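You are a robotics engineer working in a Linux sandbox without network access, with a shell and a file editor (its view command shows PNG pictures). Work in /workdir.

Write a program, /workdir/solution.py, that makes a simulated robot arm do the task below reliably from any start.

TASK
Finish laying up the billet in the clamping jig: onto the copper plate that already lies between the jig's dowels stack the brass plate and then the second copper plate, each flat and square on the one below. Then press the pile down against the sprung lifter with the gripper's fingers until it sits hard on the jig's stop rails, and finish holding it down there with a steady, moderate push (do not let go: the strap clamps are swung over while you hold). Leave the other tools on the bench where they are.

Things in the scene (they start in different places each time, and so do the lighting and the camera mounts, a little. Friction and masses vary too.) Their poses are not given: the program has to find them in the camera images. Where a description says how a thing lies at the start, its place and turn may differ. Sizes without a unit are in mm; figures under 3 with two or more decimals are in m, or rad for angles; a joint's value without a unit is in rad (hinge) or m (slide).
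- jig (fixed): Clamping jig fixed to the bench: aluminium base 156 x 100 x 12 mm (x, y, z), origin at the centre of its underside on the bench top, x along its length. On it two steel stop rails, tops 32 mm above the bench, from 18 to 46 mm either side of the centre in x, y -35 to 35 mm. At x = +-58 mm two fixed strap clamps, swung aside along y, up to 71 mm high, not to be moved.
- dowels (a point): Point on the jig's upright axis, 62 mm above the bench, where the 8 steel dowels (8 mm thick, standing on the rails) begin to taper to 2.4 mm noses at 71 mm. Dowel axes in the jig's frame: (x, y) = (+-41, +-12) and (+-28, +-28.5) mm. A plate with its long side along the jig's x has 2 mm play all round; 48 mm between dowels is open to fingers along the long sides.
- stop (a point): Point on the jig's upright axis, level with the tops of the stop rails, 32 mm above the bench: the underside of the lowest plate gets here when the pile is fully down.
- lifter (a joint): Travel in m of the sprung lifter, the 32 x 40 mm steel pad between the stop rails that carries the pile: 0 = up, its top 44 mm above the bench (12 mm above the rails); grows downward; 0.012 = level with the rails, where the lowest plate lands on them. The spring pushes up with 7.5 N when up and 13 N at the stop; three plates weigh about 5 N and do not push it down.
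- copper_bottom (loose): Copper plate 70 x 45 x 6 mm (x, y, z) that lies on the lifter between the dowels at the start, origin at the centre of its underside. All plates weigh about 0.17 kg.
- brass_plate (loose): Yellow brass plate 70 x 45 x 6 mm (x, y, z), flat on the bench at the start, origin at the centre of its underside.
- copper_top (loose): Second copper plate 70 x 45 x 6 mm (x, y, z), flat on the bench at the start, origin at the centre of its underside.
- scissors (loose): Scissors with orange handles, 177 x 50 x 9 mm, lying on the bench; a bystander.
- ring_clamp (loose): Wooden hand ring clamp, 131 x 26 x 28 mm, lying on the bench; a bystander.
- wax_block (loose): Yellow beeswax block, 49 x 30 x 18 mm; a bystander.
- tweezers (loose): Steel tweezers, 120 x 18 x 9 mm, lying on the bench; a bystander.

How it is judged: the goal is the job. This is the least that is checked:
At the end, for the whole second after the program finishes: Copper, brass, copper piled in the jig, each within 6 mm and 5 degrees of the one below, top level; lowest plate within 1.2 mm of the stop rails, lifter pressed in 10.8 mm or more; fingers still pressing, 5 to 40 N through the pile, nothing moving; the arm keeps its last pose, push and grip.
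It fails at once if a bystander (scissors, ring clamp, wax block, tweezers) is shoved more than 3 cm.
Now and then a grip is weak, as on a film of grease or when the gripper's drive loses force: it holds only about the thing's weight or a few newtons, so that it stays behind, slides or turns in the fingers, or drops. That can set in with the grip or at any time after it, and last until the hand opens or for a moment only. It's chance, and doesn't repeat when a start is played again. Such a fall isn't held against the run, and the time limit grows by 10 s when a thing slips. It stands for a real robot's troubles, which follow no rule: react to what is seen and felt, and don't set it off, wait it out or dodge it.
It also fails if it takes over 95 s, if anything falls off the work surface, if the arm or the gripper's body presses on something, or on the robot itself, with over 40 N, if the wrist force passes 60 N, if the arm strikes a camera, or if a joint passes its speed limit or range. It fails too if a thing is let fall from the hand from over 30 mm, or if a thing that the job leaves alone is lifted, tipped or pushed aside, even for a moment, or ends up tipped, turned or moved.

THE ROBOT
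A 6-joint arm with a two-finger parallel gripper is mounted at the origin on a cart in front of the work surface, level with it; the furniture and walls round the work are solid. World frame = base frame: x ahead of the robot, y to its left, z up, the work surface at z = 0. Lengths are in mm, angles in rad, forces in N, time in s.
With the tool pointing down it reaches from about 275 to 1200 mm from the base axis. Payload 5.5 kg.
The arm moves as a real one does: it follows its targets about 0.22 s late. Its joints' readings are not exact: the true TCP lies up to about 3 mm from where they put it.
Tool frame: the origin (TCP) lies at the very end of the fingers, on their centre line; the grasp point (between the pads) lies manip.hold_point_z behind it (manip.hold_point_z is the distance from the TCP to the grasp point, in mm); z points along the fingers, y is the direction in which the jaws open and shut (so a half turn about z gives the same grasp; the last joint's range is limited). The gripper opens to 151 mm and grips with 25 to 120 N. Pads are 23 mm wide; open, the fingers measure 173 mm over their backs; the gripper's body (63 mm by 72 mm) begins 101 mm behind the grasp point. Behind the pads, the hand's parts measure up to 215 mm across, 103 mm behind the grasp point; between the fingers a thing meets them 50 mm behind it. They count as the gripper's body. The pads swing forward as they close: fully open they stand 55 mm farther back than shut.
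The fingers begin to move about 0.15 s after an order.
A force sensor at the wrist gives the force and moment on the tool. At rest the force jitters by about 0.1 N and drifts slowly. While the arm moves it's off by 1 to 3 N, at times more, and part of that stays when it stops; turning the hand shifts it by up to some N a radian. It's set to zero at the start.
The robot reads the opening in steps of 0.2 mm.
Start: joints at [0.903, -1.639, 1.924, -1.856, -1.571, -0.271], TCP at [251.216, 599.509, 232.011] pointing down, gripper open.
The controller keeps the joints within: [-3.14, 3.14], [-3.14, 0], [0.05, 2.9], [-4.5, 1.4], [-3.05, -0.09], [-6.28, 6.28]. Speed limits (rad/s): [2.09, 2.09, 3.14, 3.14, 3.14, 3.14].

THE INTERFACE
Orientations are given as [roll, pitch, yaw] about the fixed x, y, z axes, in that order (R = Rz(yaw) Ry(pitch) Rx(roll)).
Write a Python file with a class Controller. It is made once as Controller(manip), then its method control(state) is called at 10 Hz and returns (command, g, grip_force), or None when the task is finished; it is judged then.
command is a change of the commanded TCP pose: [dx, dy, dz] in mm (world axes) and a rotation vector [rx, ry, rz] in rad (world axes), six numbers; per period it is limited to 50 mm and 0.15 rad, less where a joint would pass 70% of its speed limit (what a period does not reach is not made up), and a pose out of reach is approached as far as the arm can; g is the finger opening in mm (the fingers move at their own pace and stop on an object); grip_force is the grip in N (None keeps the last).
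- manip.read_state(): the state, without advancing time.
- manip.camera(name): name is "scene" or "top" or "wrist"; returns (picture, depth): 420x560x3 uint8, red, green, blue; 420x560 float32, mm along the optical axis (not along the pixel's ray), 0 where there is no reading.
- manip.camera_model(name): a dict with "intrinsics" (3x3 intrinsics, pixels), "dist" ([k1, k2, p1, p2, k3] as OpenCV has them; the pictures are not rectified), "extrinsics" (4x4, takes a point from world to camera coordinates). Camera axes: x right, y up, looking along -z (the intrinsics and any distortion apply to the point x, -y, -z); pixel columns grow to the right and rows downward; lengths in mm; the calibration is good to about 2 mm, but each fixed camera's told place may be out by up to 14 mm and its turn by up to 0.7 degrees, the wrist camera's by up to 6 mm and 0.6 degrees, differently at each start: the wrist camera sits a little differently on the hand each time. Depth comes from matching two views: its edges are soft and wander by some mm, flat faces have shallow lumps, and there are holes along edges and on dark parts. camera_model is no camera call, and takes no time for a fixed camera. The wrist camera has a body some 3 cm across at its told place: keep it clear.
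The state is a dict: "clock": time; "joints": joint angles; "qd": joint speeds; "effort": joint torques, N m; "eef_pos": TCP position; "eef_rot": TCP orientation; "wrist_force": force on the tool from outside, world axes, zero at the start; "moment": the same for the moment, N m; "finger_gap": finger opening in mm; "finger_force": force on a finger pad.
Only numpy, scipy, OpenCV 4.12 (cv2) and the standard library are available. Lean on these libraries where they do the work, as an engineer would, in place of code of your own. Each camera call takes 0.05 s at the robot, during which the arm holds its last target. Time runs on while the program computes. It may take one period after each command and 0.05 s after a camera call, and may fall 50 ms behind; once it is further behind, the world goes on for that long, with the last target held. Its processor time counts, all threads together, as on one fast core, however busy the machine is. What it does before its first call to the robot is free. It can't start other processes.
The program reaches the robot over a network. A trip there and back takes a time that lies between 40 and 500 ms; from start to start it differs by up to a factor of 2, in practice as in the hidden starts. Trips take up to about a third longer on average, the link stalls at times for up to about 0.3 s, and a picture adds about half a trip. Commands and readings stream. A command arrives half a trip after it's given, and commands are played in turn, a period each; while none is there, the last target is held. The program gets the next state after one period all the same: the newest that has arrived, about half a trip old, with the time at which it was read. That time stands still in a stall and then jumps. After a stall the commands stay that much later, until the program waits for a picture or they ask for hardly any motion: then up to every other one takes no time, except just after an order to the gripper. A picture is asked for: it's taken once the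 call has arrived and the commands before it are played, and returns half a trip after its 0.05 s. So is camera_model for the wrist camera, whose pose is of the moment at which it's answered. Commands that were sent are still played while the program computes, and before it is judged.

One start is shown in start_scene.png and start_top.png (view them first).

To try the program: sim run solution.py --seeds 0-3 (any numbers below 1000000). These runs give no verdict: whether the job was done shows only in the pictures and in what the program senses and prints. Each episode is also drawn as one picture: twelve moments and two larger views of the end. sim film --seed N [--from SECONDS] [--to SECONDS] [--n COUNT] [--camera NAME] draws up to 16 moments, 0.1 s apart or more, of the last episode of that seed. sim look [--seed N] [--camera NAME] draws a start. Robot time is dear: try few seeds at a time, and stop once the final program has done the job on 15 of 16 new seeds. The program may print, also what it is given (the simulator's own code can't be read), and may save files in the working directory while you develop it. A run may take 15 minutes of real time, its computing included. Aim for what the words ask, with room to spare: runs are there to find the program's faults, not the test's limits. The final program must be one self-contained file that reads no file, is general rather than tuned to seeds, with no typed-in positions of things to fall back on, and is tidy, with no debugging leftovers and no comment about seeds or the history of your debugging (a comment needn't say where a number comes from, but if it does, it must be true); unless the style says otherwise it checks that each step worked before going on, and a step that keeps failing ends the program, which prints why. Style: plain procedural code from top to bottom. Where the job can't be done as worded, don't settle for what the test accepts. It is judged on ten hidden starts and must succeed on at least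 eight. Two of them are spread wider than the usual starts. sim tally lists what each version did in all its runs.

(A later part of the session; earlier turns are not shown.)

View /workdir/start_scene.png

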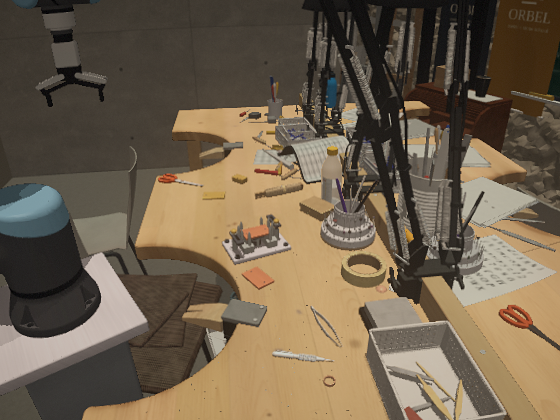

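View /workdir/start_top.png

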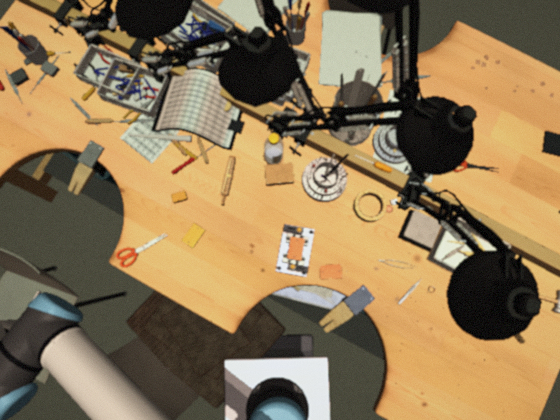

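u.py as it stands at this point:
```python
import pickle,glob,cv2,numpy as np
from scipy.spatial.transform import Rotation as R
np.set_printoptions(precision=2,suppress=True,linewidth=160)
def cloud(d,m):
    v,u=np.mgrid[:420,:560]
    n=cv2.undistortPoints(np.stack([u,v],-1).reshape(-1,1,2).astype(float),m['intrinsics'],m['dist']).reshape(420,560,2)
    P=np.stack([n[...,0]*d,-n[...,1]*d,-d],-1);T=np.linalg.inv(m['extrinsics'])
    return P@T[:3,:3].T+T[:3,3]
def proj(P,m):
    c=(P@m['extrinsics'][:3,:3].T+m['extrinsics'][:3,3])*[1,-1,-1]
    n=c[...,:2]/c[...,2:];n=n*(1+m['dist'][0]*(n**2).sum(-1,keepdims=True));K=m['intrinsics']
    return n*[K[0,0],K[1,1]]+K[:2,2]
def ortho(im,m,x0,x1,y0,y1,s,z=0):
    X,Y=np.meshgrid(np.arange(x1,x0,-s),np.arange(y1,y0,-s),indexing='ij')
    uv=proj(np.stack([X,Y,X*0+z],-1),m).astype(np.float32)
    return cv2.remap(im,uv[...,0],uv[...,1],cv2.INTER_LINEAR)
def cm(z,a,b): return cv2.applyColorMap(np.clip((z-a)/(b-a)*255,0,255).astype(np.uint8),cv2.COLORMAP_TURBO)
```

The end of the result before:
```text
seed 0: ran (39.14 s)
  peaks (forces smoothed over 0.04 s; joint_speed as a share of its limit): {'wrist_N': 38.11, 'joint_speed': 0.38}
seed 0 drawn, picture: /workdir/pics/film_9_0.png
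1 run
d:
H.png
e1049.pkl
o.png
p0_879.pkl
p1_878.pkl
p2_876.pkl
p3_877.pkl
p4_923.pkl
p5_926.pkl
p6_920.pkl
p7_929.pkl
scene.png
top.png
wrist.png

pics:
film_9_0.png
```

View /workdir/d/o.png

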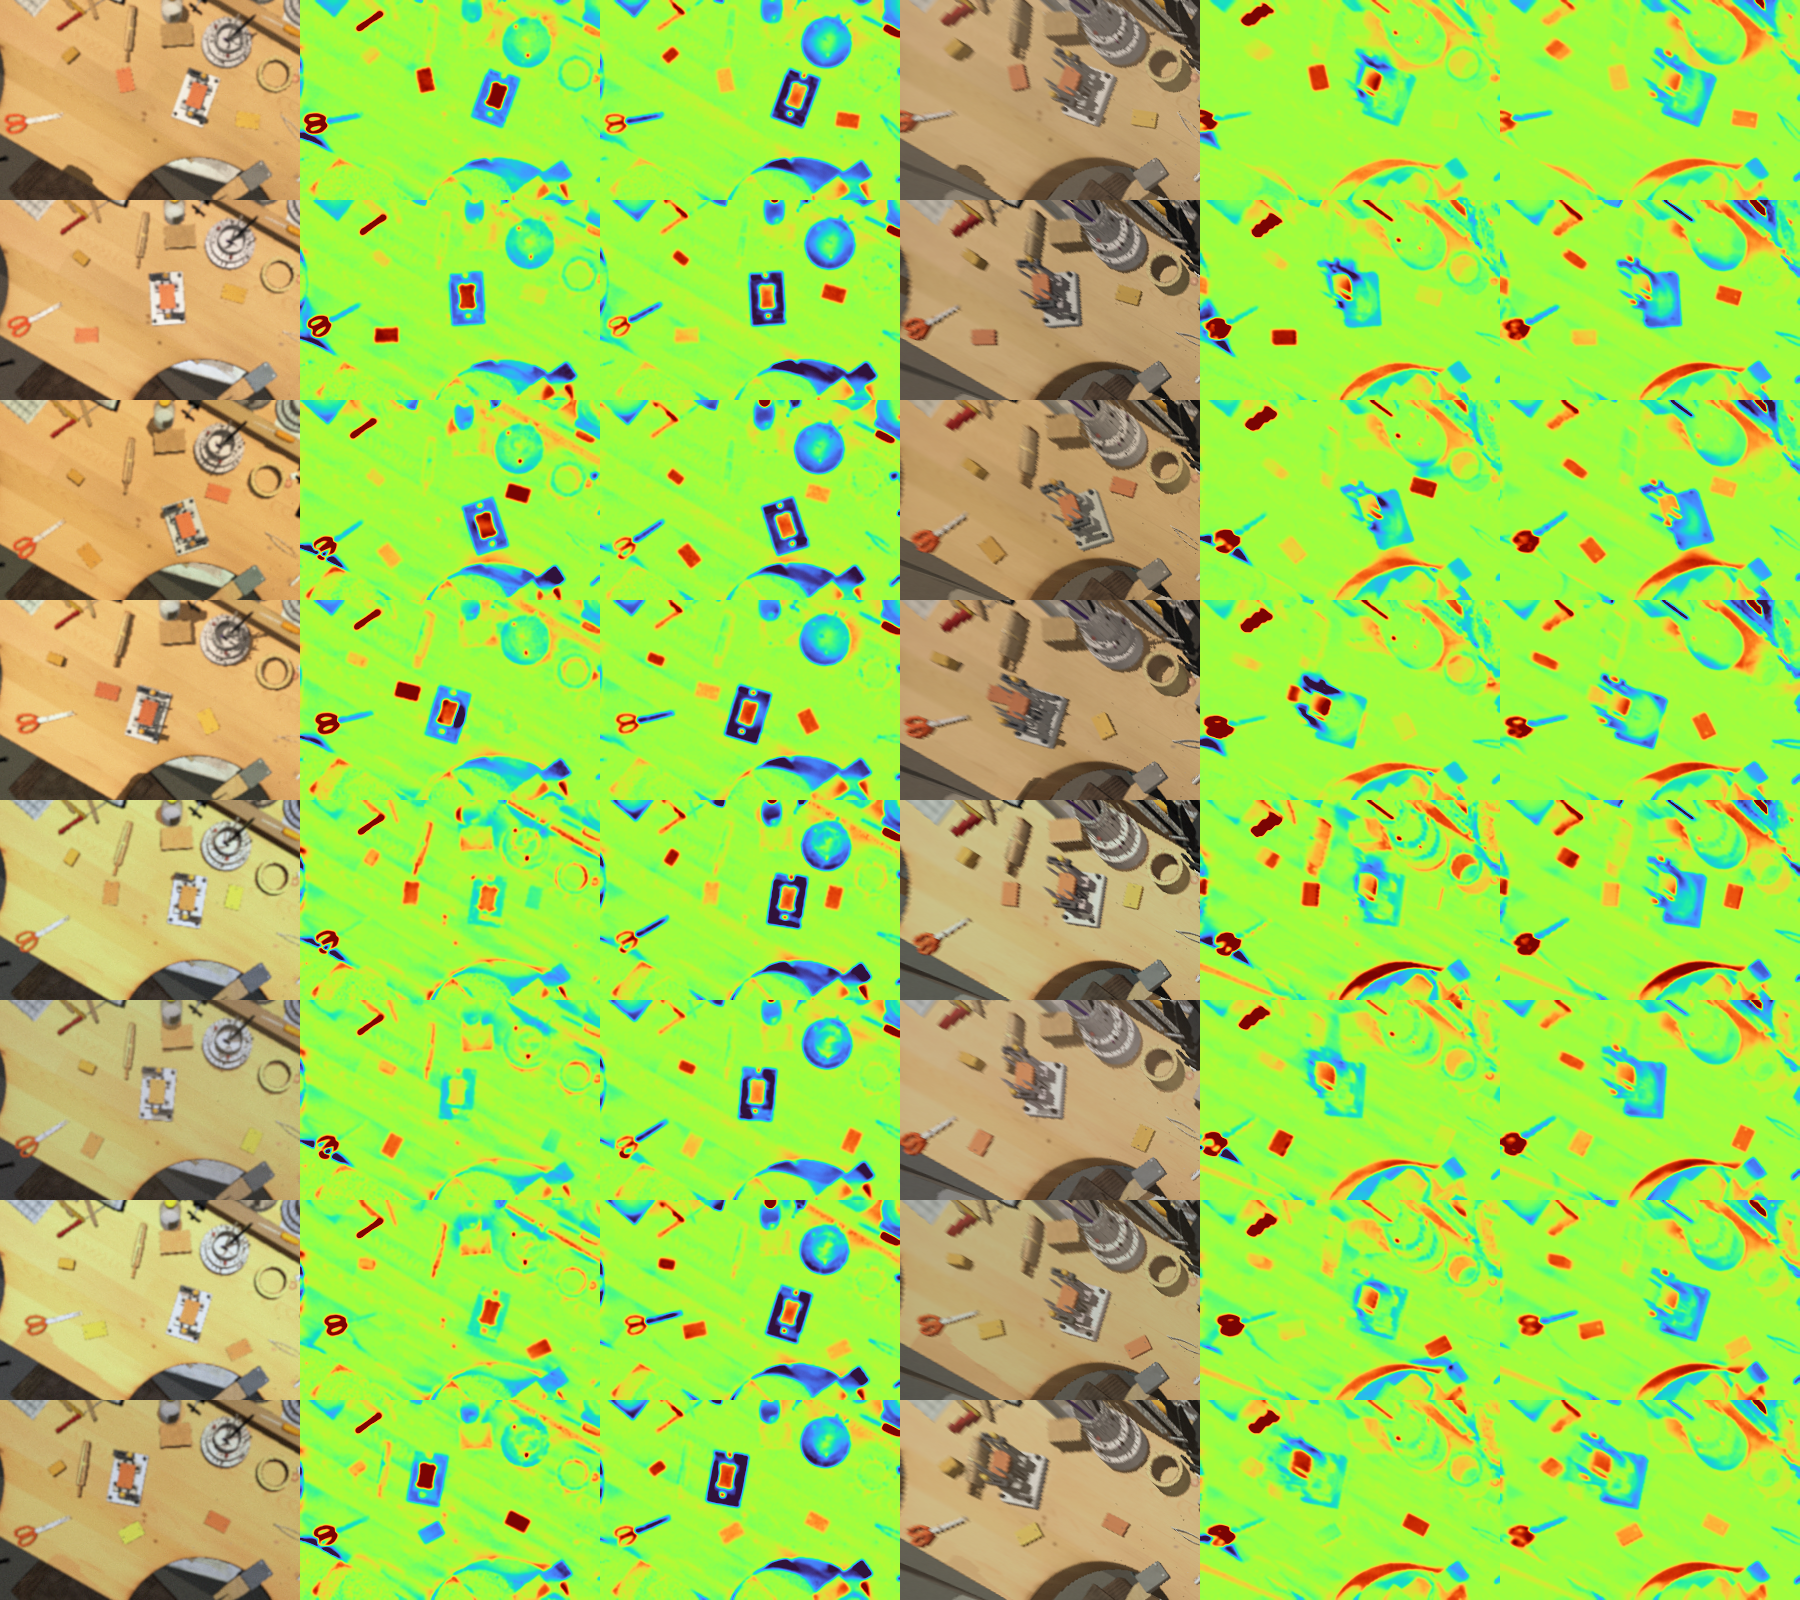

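```bash
cd /workdir; cat > v4.py <<'E'
from u import *
log,shots=pickle.load(open(glob.glob('d/e*.pkl')[0],'rb'))
T=[]
for (im,d),m,st in shots:
    P=cloud(d,m);print(st['eef_pos'],st['finger_gap'],np.median(P[...,2][d>0]),st['wrist_force'])
    T+=[im[...,::-1],cm(P[...,2],-10,80)]
cv2.imwrite('d/o.png',np.vstack([np.hstack(T[i:i+4]) for i in range(0,16,4)]))
cv2.imwrite('d/o2.png',cv2.resize(np.hstack([T[2][60:330,150:450],T[3][60:330,150:450]]),None,fx=3,fy=3,interpolation=cv2.INTER_CUBIC))
for i,(st,p,y,g) in enumerate(log):
    if i<50 and i%2==0 or abs(st['wrist_force'][2])>2.5 or i%10==0: print(i,round(st['clock'],2),p,st['eef_pos'],st['wrist_force'],g,st['finger_gap'],round(st['finger_force'],1))
E
python3 v4.py
```

View /workdir/d/o.png

View /workdir/d/o2.png

View /workdir/pics/film_9_0.png

```text
[540.   -59.98 180.02] 62.016 3.3983216888149173 [-0.95 -0.71 -0.08]
[540.   -59.98 100.06] 62.016 2.8220490274423184 [-0.84 -0.73  0.  ]
[ 470.02 -199.96   90.  ] 62.016 2.814980803240445 [-0.85 -0.72  0.12]
[559.99 139.99  90.01] 62.016 2.4679813277105325 [-0.95 -0.93 -0.26]
[430.   200.01  20.01] 80.064 2.5318292658075165 [-0.75 -0.83  0.11]
[430.   200.01  20.01] 62.016 2.5092326835856795 [-0.81 -0.83  0.09]
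[430.   200.01  20.01] 44.928000000000004 2.5066851044232124 [-0.77 -0.89  0.06]
[430.   200.01  20.01] 19.968 2.503205924404739 [-0.7  -0.87  0.06]
[430.01 200.    20.01] -0.0 2.4950665594682704 [-0.79 -0.74  0.09]
0 0.0 [251.66 598.49 231.92] [251.22 599.5  232.  ] [0. 0. 0.] 62 150.72 0.0
2 0.17 [255.06 590.72 231.31] [251.29 599.41 232.  ] [-0.02  0.15  0.11] 62 150.72 0.0
4 0.37 [261.56 575.89 230.14] [252.34 596.97 231.81] [-0.41  0.75  0.22] 62 130.752 0.0
6 0.57 [270.82 554.74 228.47] [255.43 589.97 231.26] [-0.23  0.85 -0.79] 62 94.848 0.0
8 0.77 [282.52 528.01 226.37] [261.46 576.38 230.22] [-1.27  0.2   0.72] 62 62.400000000000006 0.0
10 0.97 [296.34 496.45 223.88] [270.44 556.16 228.68] [-1.01 -0.08 -0.58] 62 62.016 0.0
12 1.17 [311.95 460.81 221.07] [281.94 530.23 226.69] [-0.01  0.25 -0.48] 62 62.016 0.0
14 1.37 [329.02 421.82 217.99] [295.62 499.35 224.3 ] [-0.5   1.67 -0.6 ] 62 62.016 0.0
16 1.57 [347.23 380.23 214.71] [311.13 464.32 221.58] [-0.97  0.32 -0.02] 62 62.016 0.0
18 1.77 [366.26 336.78 211.29] [328.13 425.86 218.54] [-0.79  1.5  -0.65] 62 62.016 0.0
20 1.97 [385.77 292.22 207.77] [346.28 384.74 215.29] [ 0.29 -0.61 -0.22] 62 62.016 0.0
22 2.17 [405.45 247.28 204.23] [365.25 341.71 211.87] [-1.13  0.07 -0.52] 62 62.016 0.0
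24 2.37 [424.96 202.72 200.72] [384.67 297.5  208.3 ] [-1.17  0.08 -0.38] 62 62.016 0.0
26 2.57 [443.98 159.27 197.29] [404.27 252.86 204.72] [-0.69 -0.4   0.42] 62 62.016 0.0
28 2.77 [462.2  117.68 194.01] [423.7  208.48 201.19] [ 0.21  1.05 -1.07] 62 62.016 0.0
30 2.97 [479.27  78.69 190.94] [442.65 165.12 197.71] [-0.31  0.06  0.54] 62 62.016 0.0
32 3.17 [494.88  43.05 188.13] [460.79 123.49 194.48] [-1.27 -0.55 -0.67] 62 62.016 0.0
34 3.37 [508.7   11.49 185.64] [477.79  84.32 191.41] [-0.86 -1.37 -0.21] 62 62.016 0.0
36 3.57 [520.4  -15.24 183.53] [493.37  48.36 188.6 ] [-0.73 -1.74 -0.18] 62 62.016 0.0
38 3.77 [529.66 -36.39 181.86] [507.19  16.36 186.09] [-0.61 -1.17  0.27] 62 62.016 0.0
40 3.97 [536.16 -51.22 180.69] [518.94 -10.9  183.93] [-0.95 -0.87 -0.4 ] 62 62.016 0.0
42 4.16 [539.56 -58.99 180.08] [527.96 -31.89 182.26] [-0.59 -2.18 -0.39] 62 62.016 0.0
44 4.37 [540. -60. 180.] [534.96 -48.19 180.95] [-1.16 -0.85 -0.42] 62 62.016 0.0
46 4.57 [540. -60. 180.] [538.62 -56.75 180.26] [-0.48 -0.87 -0.3 ] 62 62.016 0.0
48 4.77 [540. -60. 180.] [539.73 -59.38 180.04] [-1.   -0.96 -0.13] 62 62.016 0.0
50 4.97 [540.   -60.   171.68] [539.95 -59.89 180.01] [-0.82 -0.64 -0.02] 62 62.016 0.0
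60 6.24 [540. -60. 100.] [539.96 -59.98 101.  ] [-0.93 -0.77 -0.18] 62 62.016 0.0
70 7.47 [ 470. -200.   90.] [ 494.71 -152.37   93.49] [-1.27 -0.45  0.09] 62 62.016 0.0
80 8.71 [ 477.84 -170.37   90.  ] [ 470.41 -198.53   90.01] [-0.91 -1.47  0.3 ] 62 62.016 0.0
90 9.71 [532.95  37.82  90.  ] [510.5  -50.71  89.99] [-1.28 -1.   -0.51] 62 62.016 0.0
100 10.71 [560. 140.  90.] [557.49 129.67  90.08] [-0.55 -0.62  0.46] 62 62.016 0.0
110 11.94 [475.76 178.88  44.64] [541.44 148.79  79.99] [ 0.72 -1.41  0.19] 62 62.016 0.0
120 12.94 [430. 200.  20.] [430.57 199.76  20.32] [-0.82 -0.88 -0.  ] 80 80.064 0.0
130 14.18 [430. 200.  20.] [430.   200.01  20.01] [-0.74 -0.77 -0.17] 62 68.35199999999999 0.0
140 15.41 [430. 200.  20.] [429.99 200.01  20.  ] [-0.73 -0.89  0.17] 45 62.016 0.0
150 16.4 [430. 200.  20.] [430.02 200.02  20.03] [-0.82 -0.9  -0.  ] 45 44.928000000000004 0.0
160 17.68 [430. 200.  20.] [430.   200.01  20.01] [-0.85 -0.79  0.04] 20 19.968 0.0
170 18.92 [430. 200.  20.] [430.   200.01  20.01] [-0.81 -0.84 -0.04] 0 0.0 0.0
180 20.14 [430. 200.   5.] [429.94 200.     7.74] [-0.75 -1.05 -0.28] 0 0.0 0.0
190 21.14 [430.  200.    4.2] [430.01 200.01   4.9 ] [-0.76 -0.74  0.1 ] 0 0.0 0.0
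200 22.14 [430.  200.    2.2] [430.   200.01   2.98] [-0.68 -0.6   0.1 ] 0 0.0 0.0
210 23.14 [430.  200.    0.2] [430.   200.01   0.99] [-0.81 -0.66  0.05] 0 0.0 0.0
219 24.04 [430.  200.   -1.4] [430.05 200.02  -0.7 ] [-6.22 -1.14 10.69] 0 0.0 5.4
220 24.06 [430.  200.   -1.4] [430.05 200.03  -0.7 ] [-7.05 -1.29 12.24] 0 0.0 6.2
221 24.06 [430.  200.   -1.4] [430.05 200.03  -0.7 ] [-7.05 -1.29 12.24] 0 0.0 6.2
222 24.34 [430.  200.   -1.4] [430.12 200.03  -0.81] [-17.13  -2.62  31.03] 0 0.0 15.5
223 24.44 [430.  200.   -1.4] [430.12 200.04  -0.81] [-17.98  -2.6   32.55] 0 0.0 16.3
224 24.54 [430.  200.   -1.4] [430.13 200.04  -0.81] [-18.32  -2.66  33.14] 0 0.0 16.6
225 24.64 [430.  200.   -1.4] [430.13 200.04  -0.82] [-18.49  -2.68  33.36] 0 0.0 16.7
226 24.74 [430.  200.   -1.4] [430.14 200.04  -0.81] [-18.6   -2.77  33.59] 0 0.0 16.8
227 24.83 [430.  200.   -1.4] [430.14 200.04  -0.81] [-18.64  -2.63  33.61] 0 0.0 16.8
228 24.93 [430.  200.   -1.4] [430.14 200.04  -0.81] [-18.64  -2.63  33.6 ] 0 0.0 16.8
229 25.04 [430.  200.    1.8] [430.12 200.03  -0.83] [-18.6   -2.77  33.66] 0 0.0 16.8
230 25.14 [430. 200.   5.] [430.14 200.04  -0.81] [-18.62  -2.76  33.66] 0 0.0 16.8
231 25.24 [430.  200.    3.5] [430.1  200.04  -0.75] [-12.79  -2.31  21.81] 45 0.0 10.9
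240 26.14 [430. 200.   2.] [430.   200.02   2.02] [-0.87 -0.75  0.16] 45 44.928000000000004 0.0
250 27.14 [430.  200.    0.4] [429.99 200.01   1.24] [-0.76 -0.85 -0.09] 45 44.928000000000004 0.0
260 28.14 [430.  200.   -1.6] [430.   200.01  -0.71] [-0.82 -0.57  0.  ] 45 44.928000000000004 0.0
270 29.14 [430.  200.   -3.6] [430.   200.01  -2.77] [-0.64 -0.83  0.09] 45 44.928000000000004 0.0
276 29.74 [430.  200.   -4.8] [430.01 200.02  -3.99] [-2.49 -0.77  4.12] 45 44.928000000000004 2.1
277 29.84 [430.  200.   -4.8] [430.07 200.06  -4.05] [-6.74 -1.54 12.07] 45 44.928000000000004 6.0
278 29.94 [430.  200.   -4.8] [430.12 200.09  -4.11] [-10.72  -1.97  19.56] 45 44.928000000000004 9.8
279 30.04 [430.  200.   -4.8] [430.14 200.1   -4.18] [-14.66  -2.79  26.9 ] 45 44.928000000000004 13.4
280 30.14 [430.  200.   -4.8] [430.16 200.11  -4.2 ] [-16.62  -3.06  30.49] 45 45.12 15.2
281 30.15 [430.  200.   -4.8] [430.17 200.1   -4.19] [-16.75  -3.15  30.68] 45 45.12 15.3
282 30.34 [430.  200.   -4.8] [430.17 200.11  -4.21] [-17.75  -3.24  32.6 ] 45 45.12 16.3
283 30.43 [430.  200.   -4.8] [430.18 200.11  -4.21] [-17.95  -3.39  32.89] 45 45.12 16.4
284 30.54 [430.  200.   -4.8] [430.17 200.11  -4.22] [-17.94  -3.3   32.96] 45 45.12 16.5
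285 30.64 [430.  200.   -4.8] [430.17 200.11  -4.21] [-17.99  -3.28  33.01] 45 45.12 16.5
286 30.73 [430.  200.   -4.8] [430.18 200.11  -4.2 ] [-18.    -3.36  33.01] 45 45.12 16.5
287 30.84 [430.  200.    0.1] [430.17 200.11  -4.21] [-18.02  -3.27  33.07] 45 45.12 16.5
288 30.94 [430. 200.   5.] [430.19 200.11  -4.2 ] [-18.11  -3.39  33.07] 45 45.12 16.5
289 31.04 [430.   200.     2.93] [430.17 200.11  -4.19] [-16.86  -3.15  30.49] 62 45.12 15.3
290 31.14 [430.   200.     0.87] [429.98 200.02  -3.49] [-0.83 -0.6  -0.22] 62 44.928000000000004 0.0
300 32.14 [430.   200.     0.87] [430.   200.01   0.88] [-0.82 -0.74  0.13] 62 62.016 0.0
310 33.14 [430.   200.    -1.13] [430.   200.01  -0.29] [-0.75 -0.64  0.08] 62 62.016 0.0
320 34.14 [430.   200.    -3.13] [429.99 200.01  -2.3 ] [-0.76 -0.88  0.11] 62 62.016 0.0
330 35.14 [430.   200.    -5.13] [429.99 200.01  -4.3 ] [-0.6  -0.75  0.06] 62 62.016 0.0
340 36.14 [430.   200.    -7.13] [429.99 200.    -6.29] [-0.89 -0.7   0.18] 62 62.016 0.0
344 36.54 [430.   200.    -7.73] [430.02 200.02  -7.07] [-3.08 -1.05  4.83] 62 62.016 2.4
345 36.64 [430.   200.    -7.73] [430.07 200.05  -7.13] [-7.14 -1.97 12.85] 62 62.016 6.4
346 36.74 [430.   200.    -7.73] [430.11 200.07  -7.19] [-11.03  -2.62  20.  ] 62 62.016 10.0
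347 36.84 [430.   200.    -7.73] [430.14 200.08  -7.23] [-13.12  -3.23  23.97] 62 62.016 11.9
348 36.94 [430.   200.    -7.73] [430.15 200.1   -7.24] [-13.89  -3.35  25.65] 62 62.016 12.8
349 37.04 [430.   200.    -7.73] [430.17 200.1   -7.24] [-14.4   -3.51  26.32] 62 62.016 13.1
350 37.14 [430.   200.    -7.73] [430.16 200.11  -7.25] [-14.63  -3.51  26.77] 62 62.016 13.3
351 37.24 [430.   200.    -7.73] [430.17 200.1   -7.25] [-14.72  -3.51  26.73] 62 62.016 13.3
352 37.34 [430.   200.    -7.73] [430.16 200.11  -7.24] [-14.68  -3.52  26.85] 62 62.016 13.3
353 37.44 [430.   200.    -7.73] [430.16 200.11  -7.25] [-14.73  -3.53  26.9 ] 62 62.016 13.4
354 37.54 [430.   200.    -1.37] [430.16 200.1   -7.25] [-14.66  -3.6   26.82] 62 62.016 13.4
355 37.64 [430. 200.   5.] [430.16 200.1   -7.25] [-14.67  -3.6   26.84] 62 62.016 13.4
```

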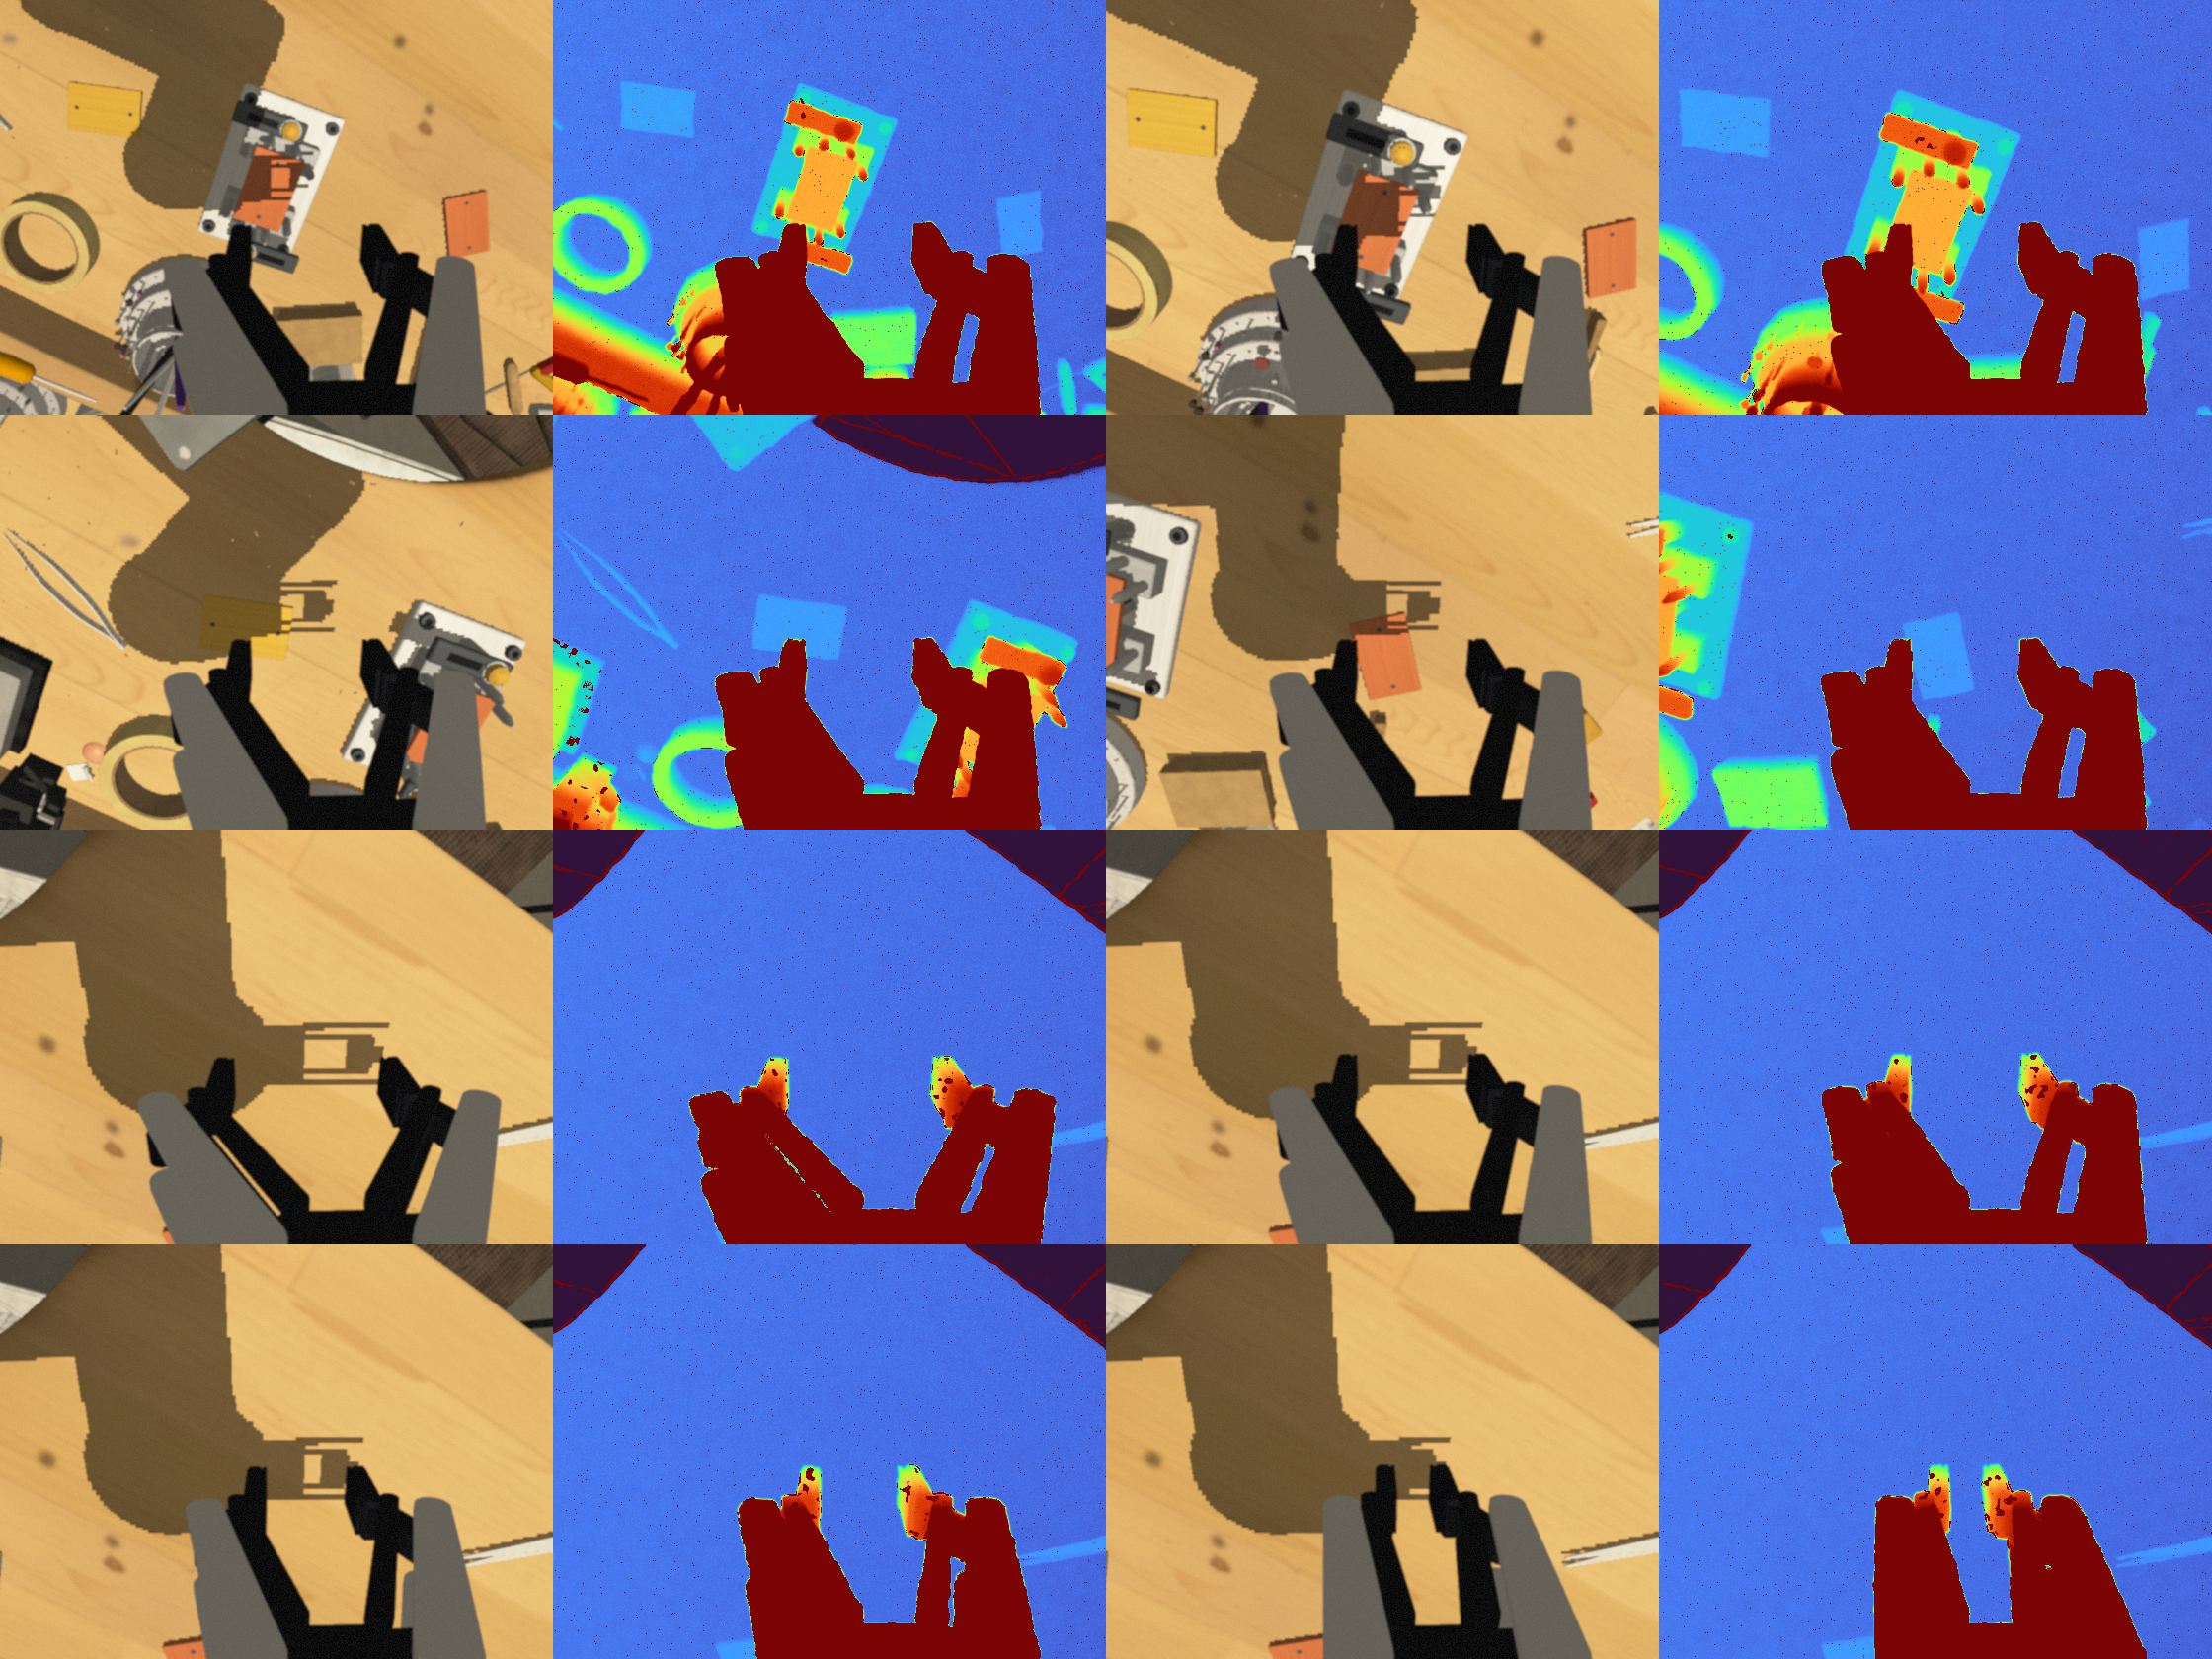

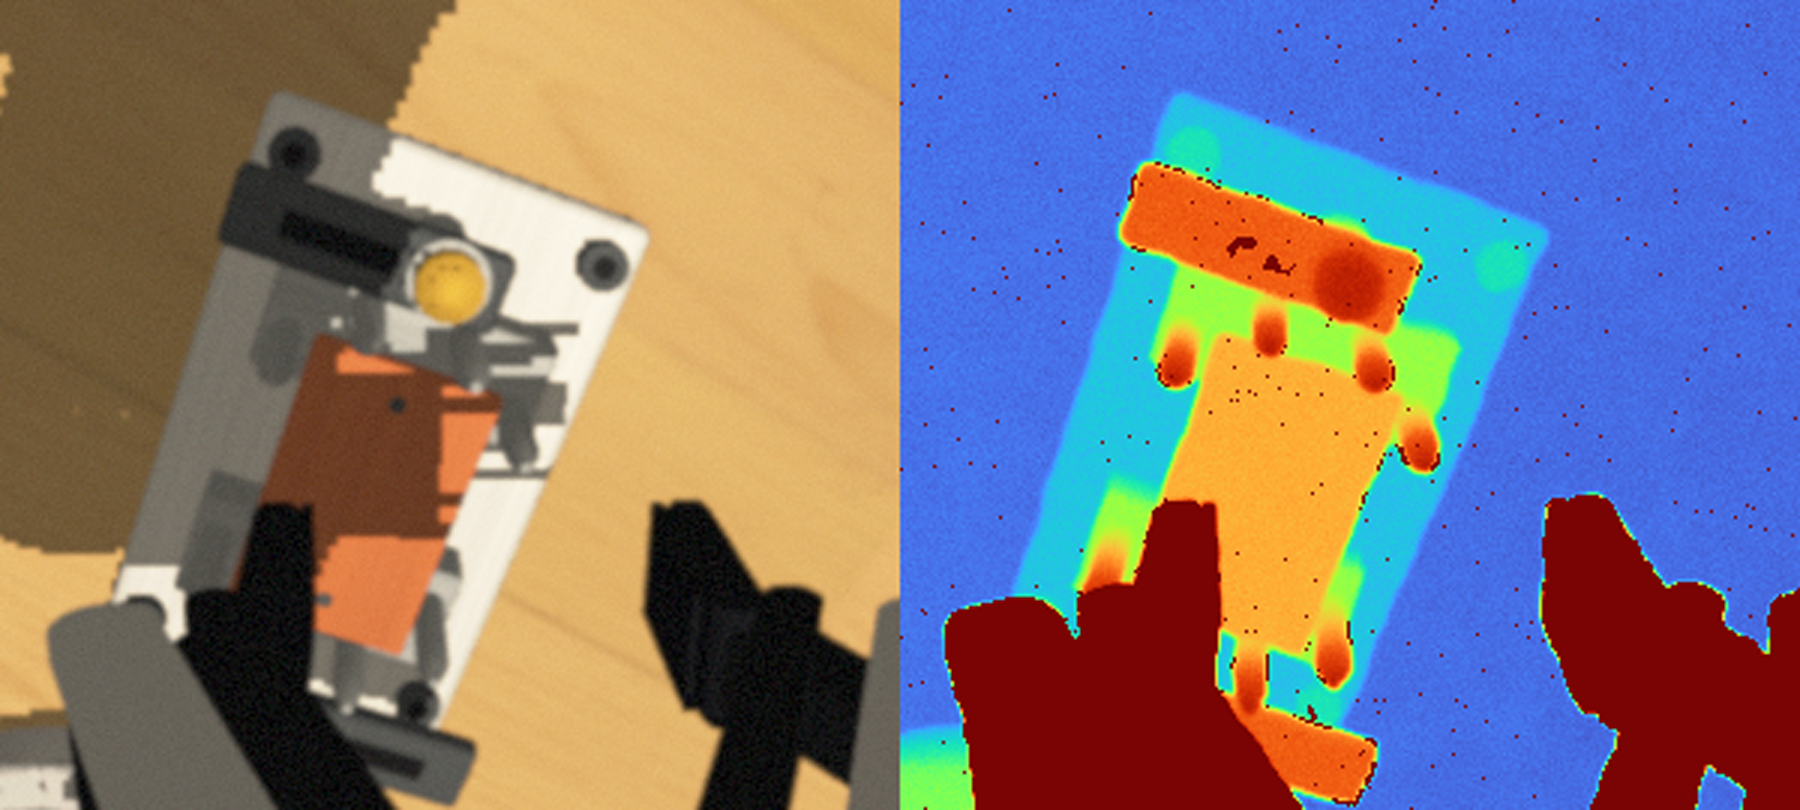

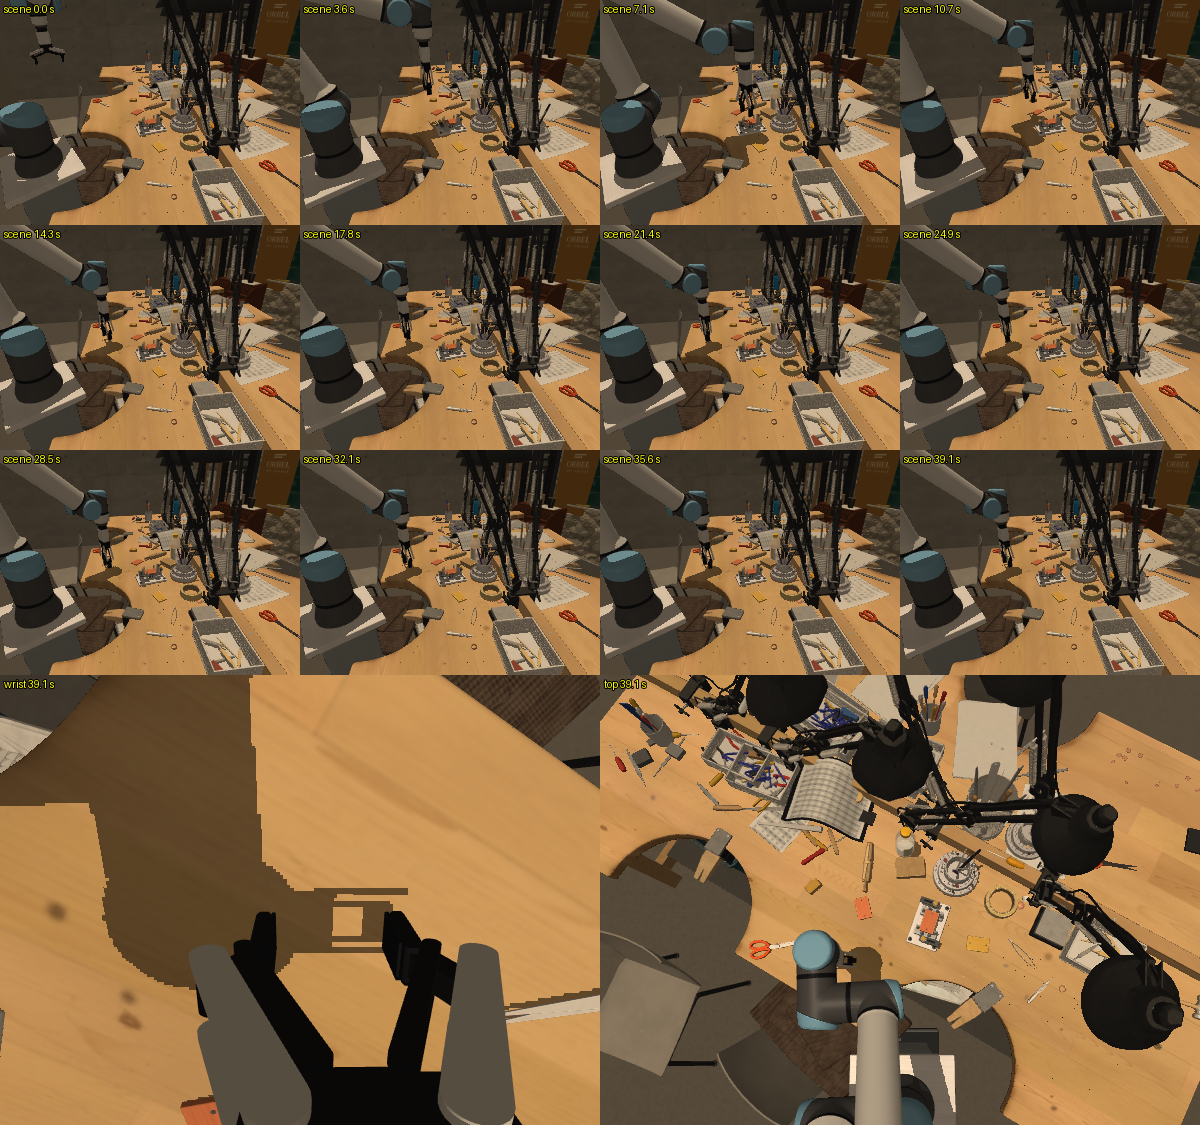

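```bash
cd /workdir; cat > v5.py <<'E'
from u import *
log,shots=pickle.load(open(glob.glob('d/e*.pkl')[0],'rb'))
ims=[]
for k in (0,4,6,8):
    (im,d),m,st=shots[k]
    P=cloud(d,m)[d>0];Rm=R.from_euler('xyz',st['eef_rot']).as_matrix()
    Q=(P-st['eef_pos'])@Rm;Q=Q[(Q[:,2]<8)]
    I=np.zeros((600,1100,3),np.uint8)
    def pl(a,b,o):
        u=(a*3.5+o).astype(int);v=(b*3.5+550).astype(int);k=(u>=0)&(u<1100)&(v>=0)&(v<600);I[v[k],u[k]]=cm(Q[k,0][:,None],-30,40)[:,0]
    pl(Q[:,1],Q[:,2],380);pl(Q[:,0],Q[:,2],880)
    for z in range(0,160,20): cv2.line(I,(0,550-int(z*3.5)),(1100,550-int(z*3.5)),(70,)*3);cv2.putText(I,str(z),(0,550-int(z*3.5)),0,.5,(255,)*3)
    for y in range(-100,101,20): cv2.line(I,(380+int(y*3.5),0),(380+int(y*3.5),600),(70,)*3);cv2.putText(I,str(y),(380+int(y*3.5),590),0,.5,(255,)*3)
    for y in range(-20,41,20): cv2.line(I,(880+int(y*3.5),0),(880+int(y*3.5),600),(70,)*3);cv2.putText(I,str(y),(880+int(y*3.5),590),0,.5,(255,)*3)
    ims.append(I)
cv2.imwrite('d/o.png',np.vstack([np.hstack(ims[:2]),np.hstack(ims[2:])]))
for (im,d),m,st in shots:
    P=cloud(d,m)[d>0];P=P[abs(P[:,2]-3)<3]
    for i in range(3):
        A=np.c_[P[:,:2]-st['eef_pos'][:2],np.ones(len(P))];c=np.linalg.lstsq(A,P[:,2],rcond=None)[0];r=P[:,2]-A@c;P=P[abs(r)<1.5]
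    print(np.degrees(c[:2]),c[2],r.std())
E
python3 v5.py
```

View /workdir/d/o.png

```text
[ 0.02 -0.24] 2.325824147849258 0.6835432990197707
[ 0.01 -0.24] 1.936072012958177 0.6445911225269529
[ 0.09 -0.24] 2.2037786460519797 0.6460953834926023
[-0.07 -0.29] 1.905041631432619 0.63519966015431
[-0.12 -0.32] 2.1480778010540424 0.6088432617200793
[-0.12 -0.32] 2.144158246126413 0.6094270056766037
[-0.12 -0.32] 2.1446016102905885 0.6070905201583557
[-0.12 -0.32] 2.150445148664985 0.6080502589800686
[-0.12 -0.32] 2.1464692301460087 0.6069709015584254
```

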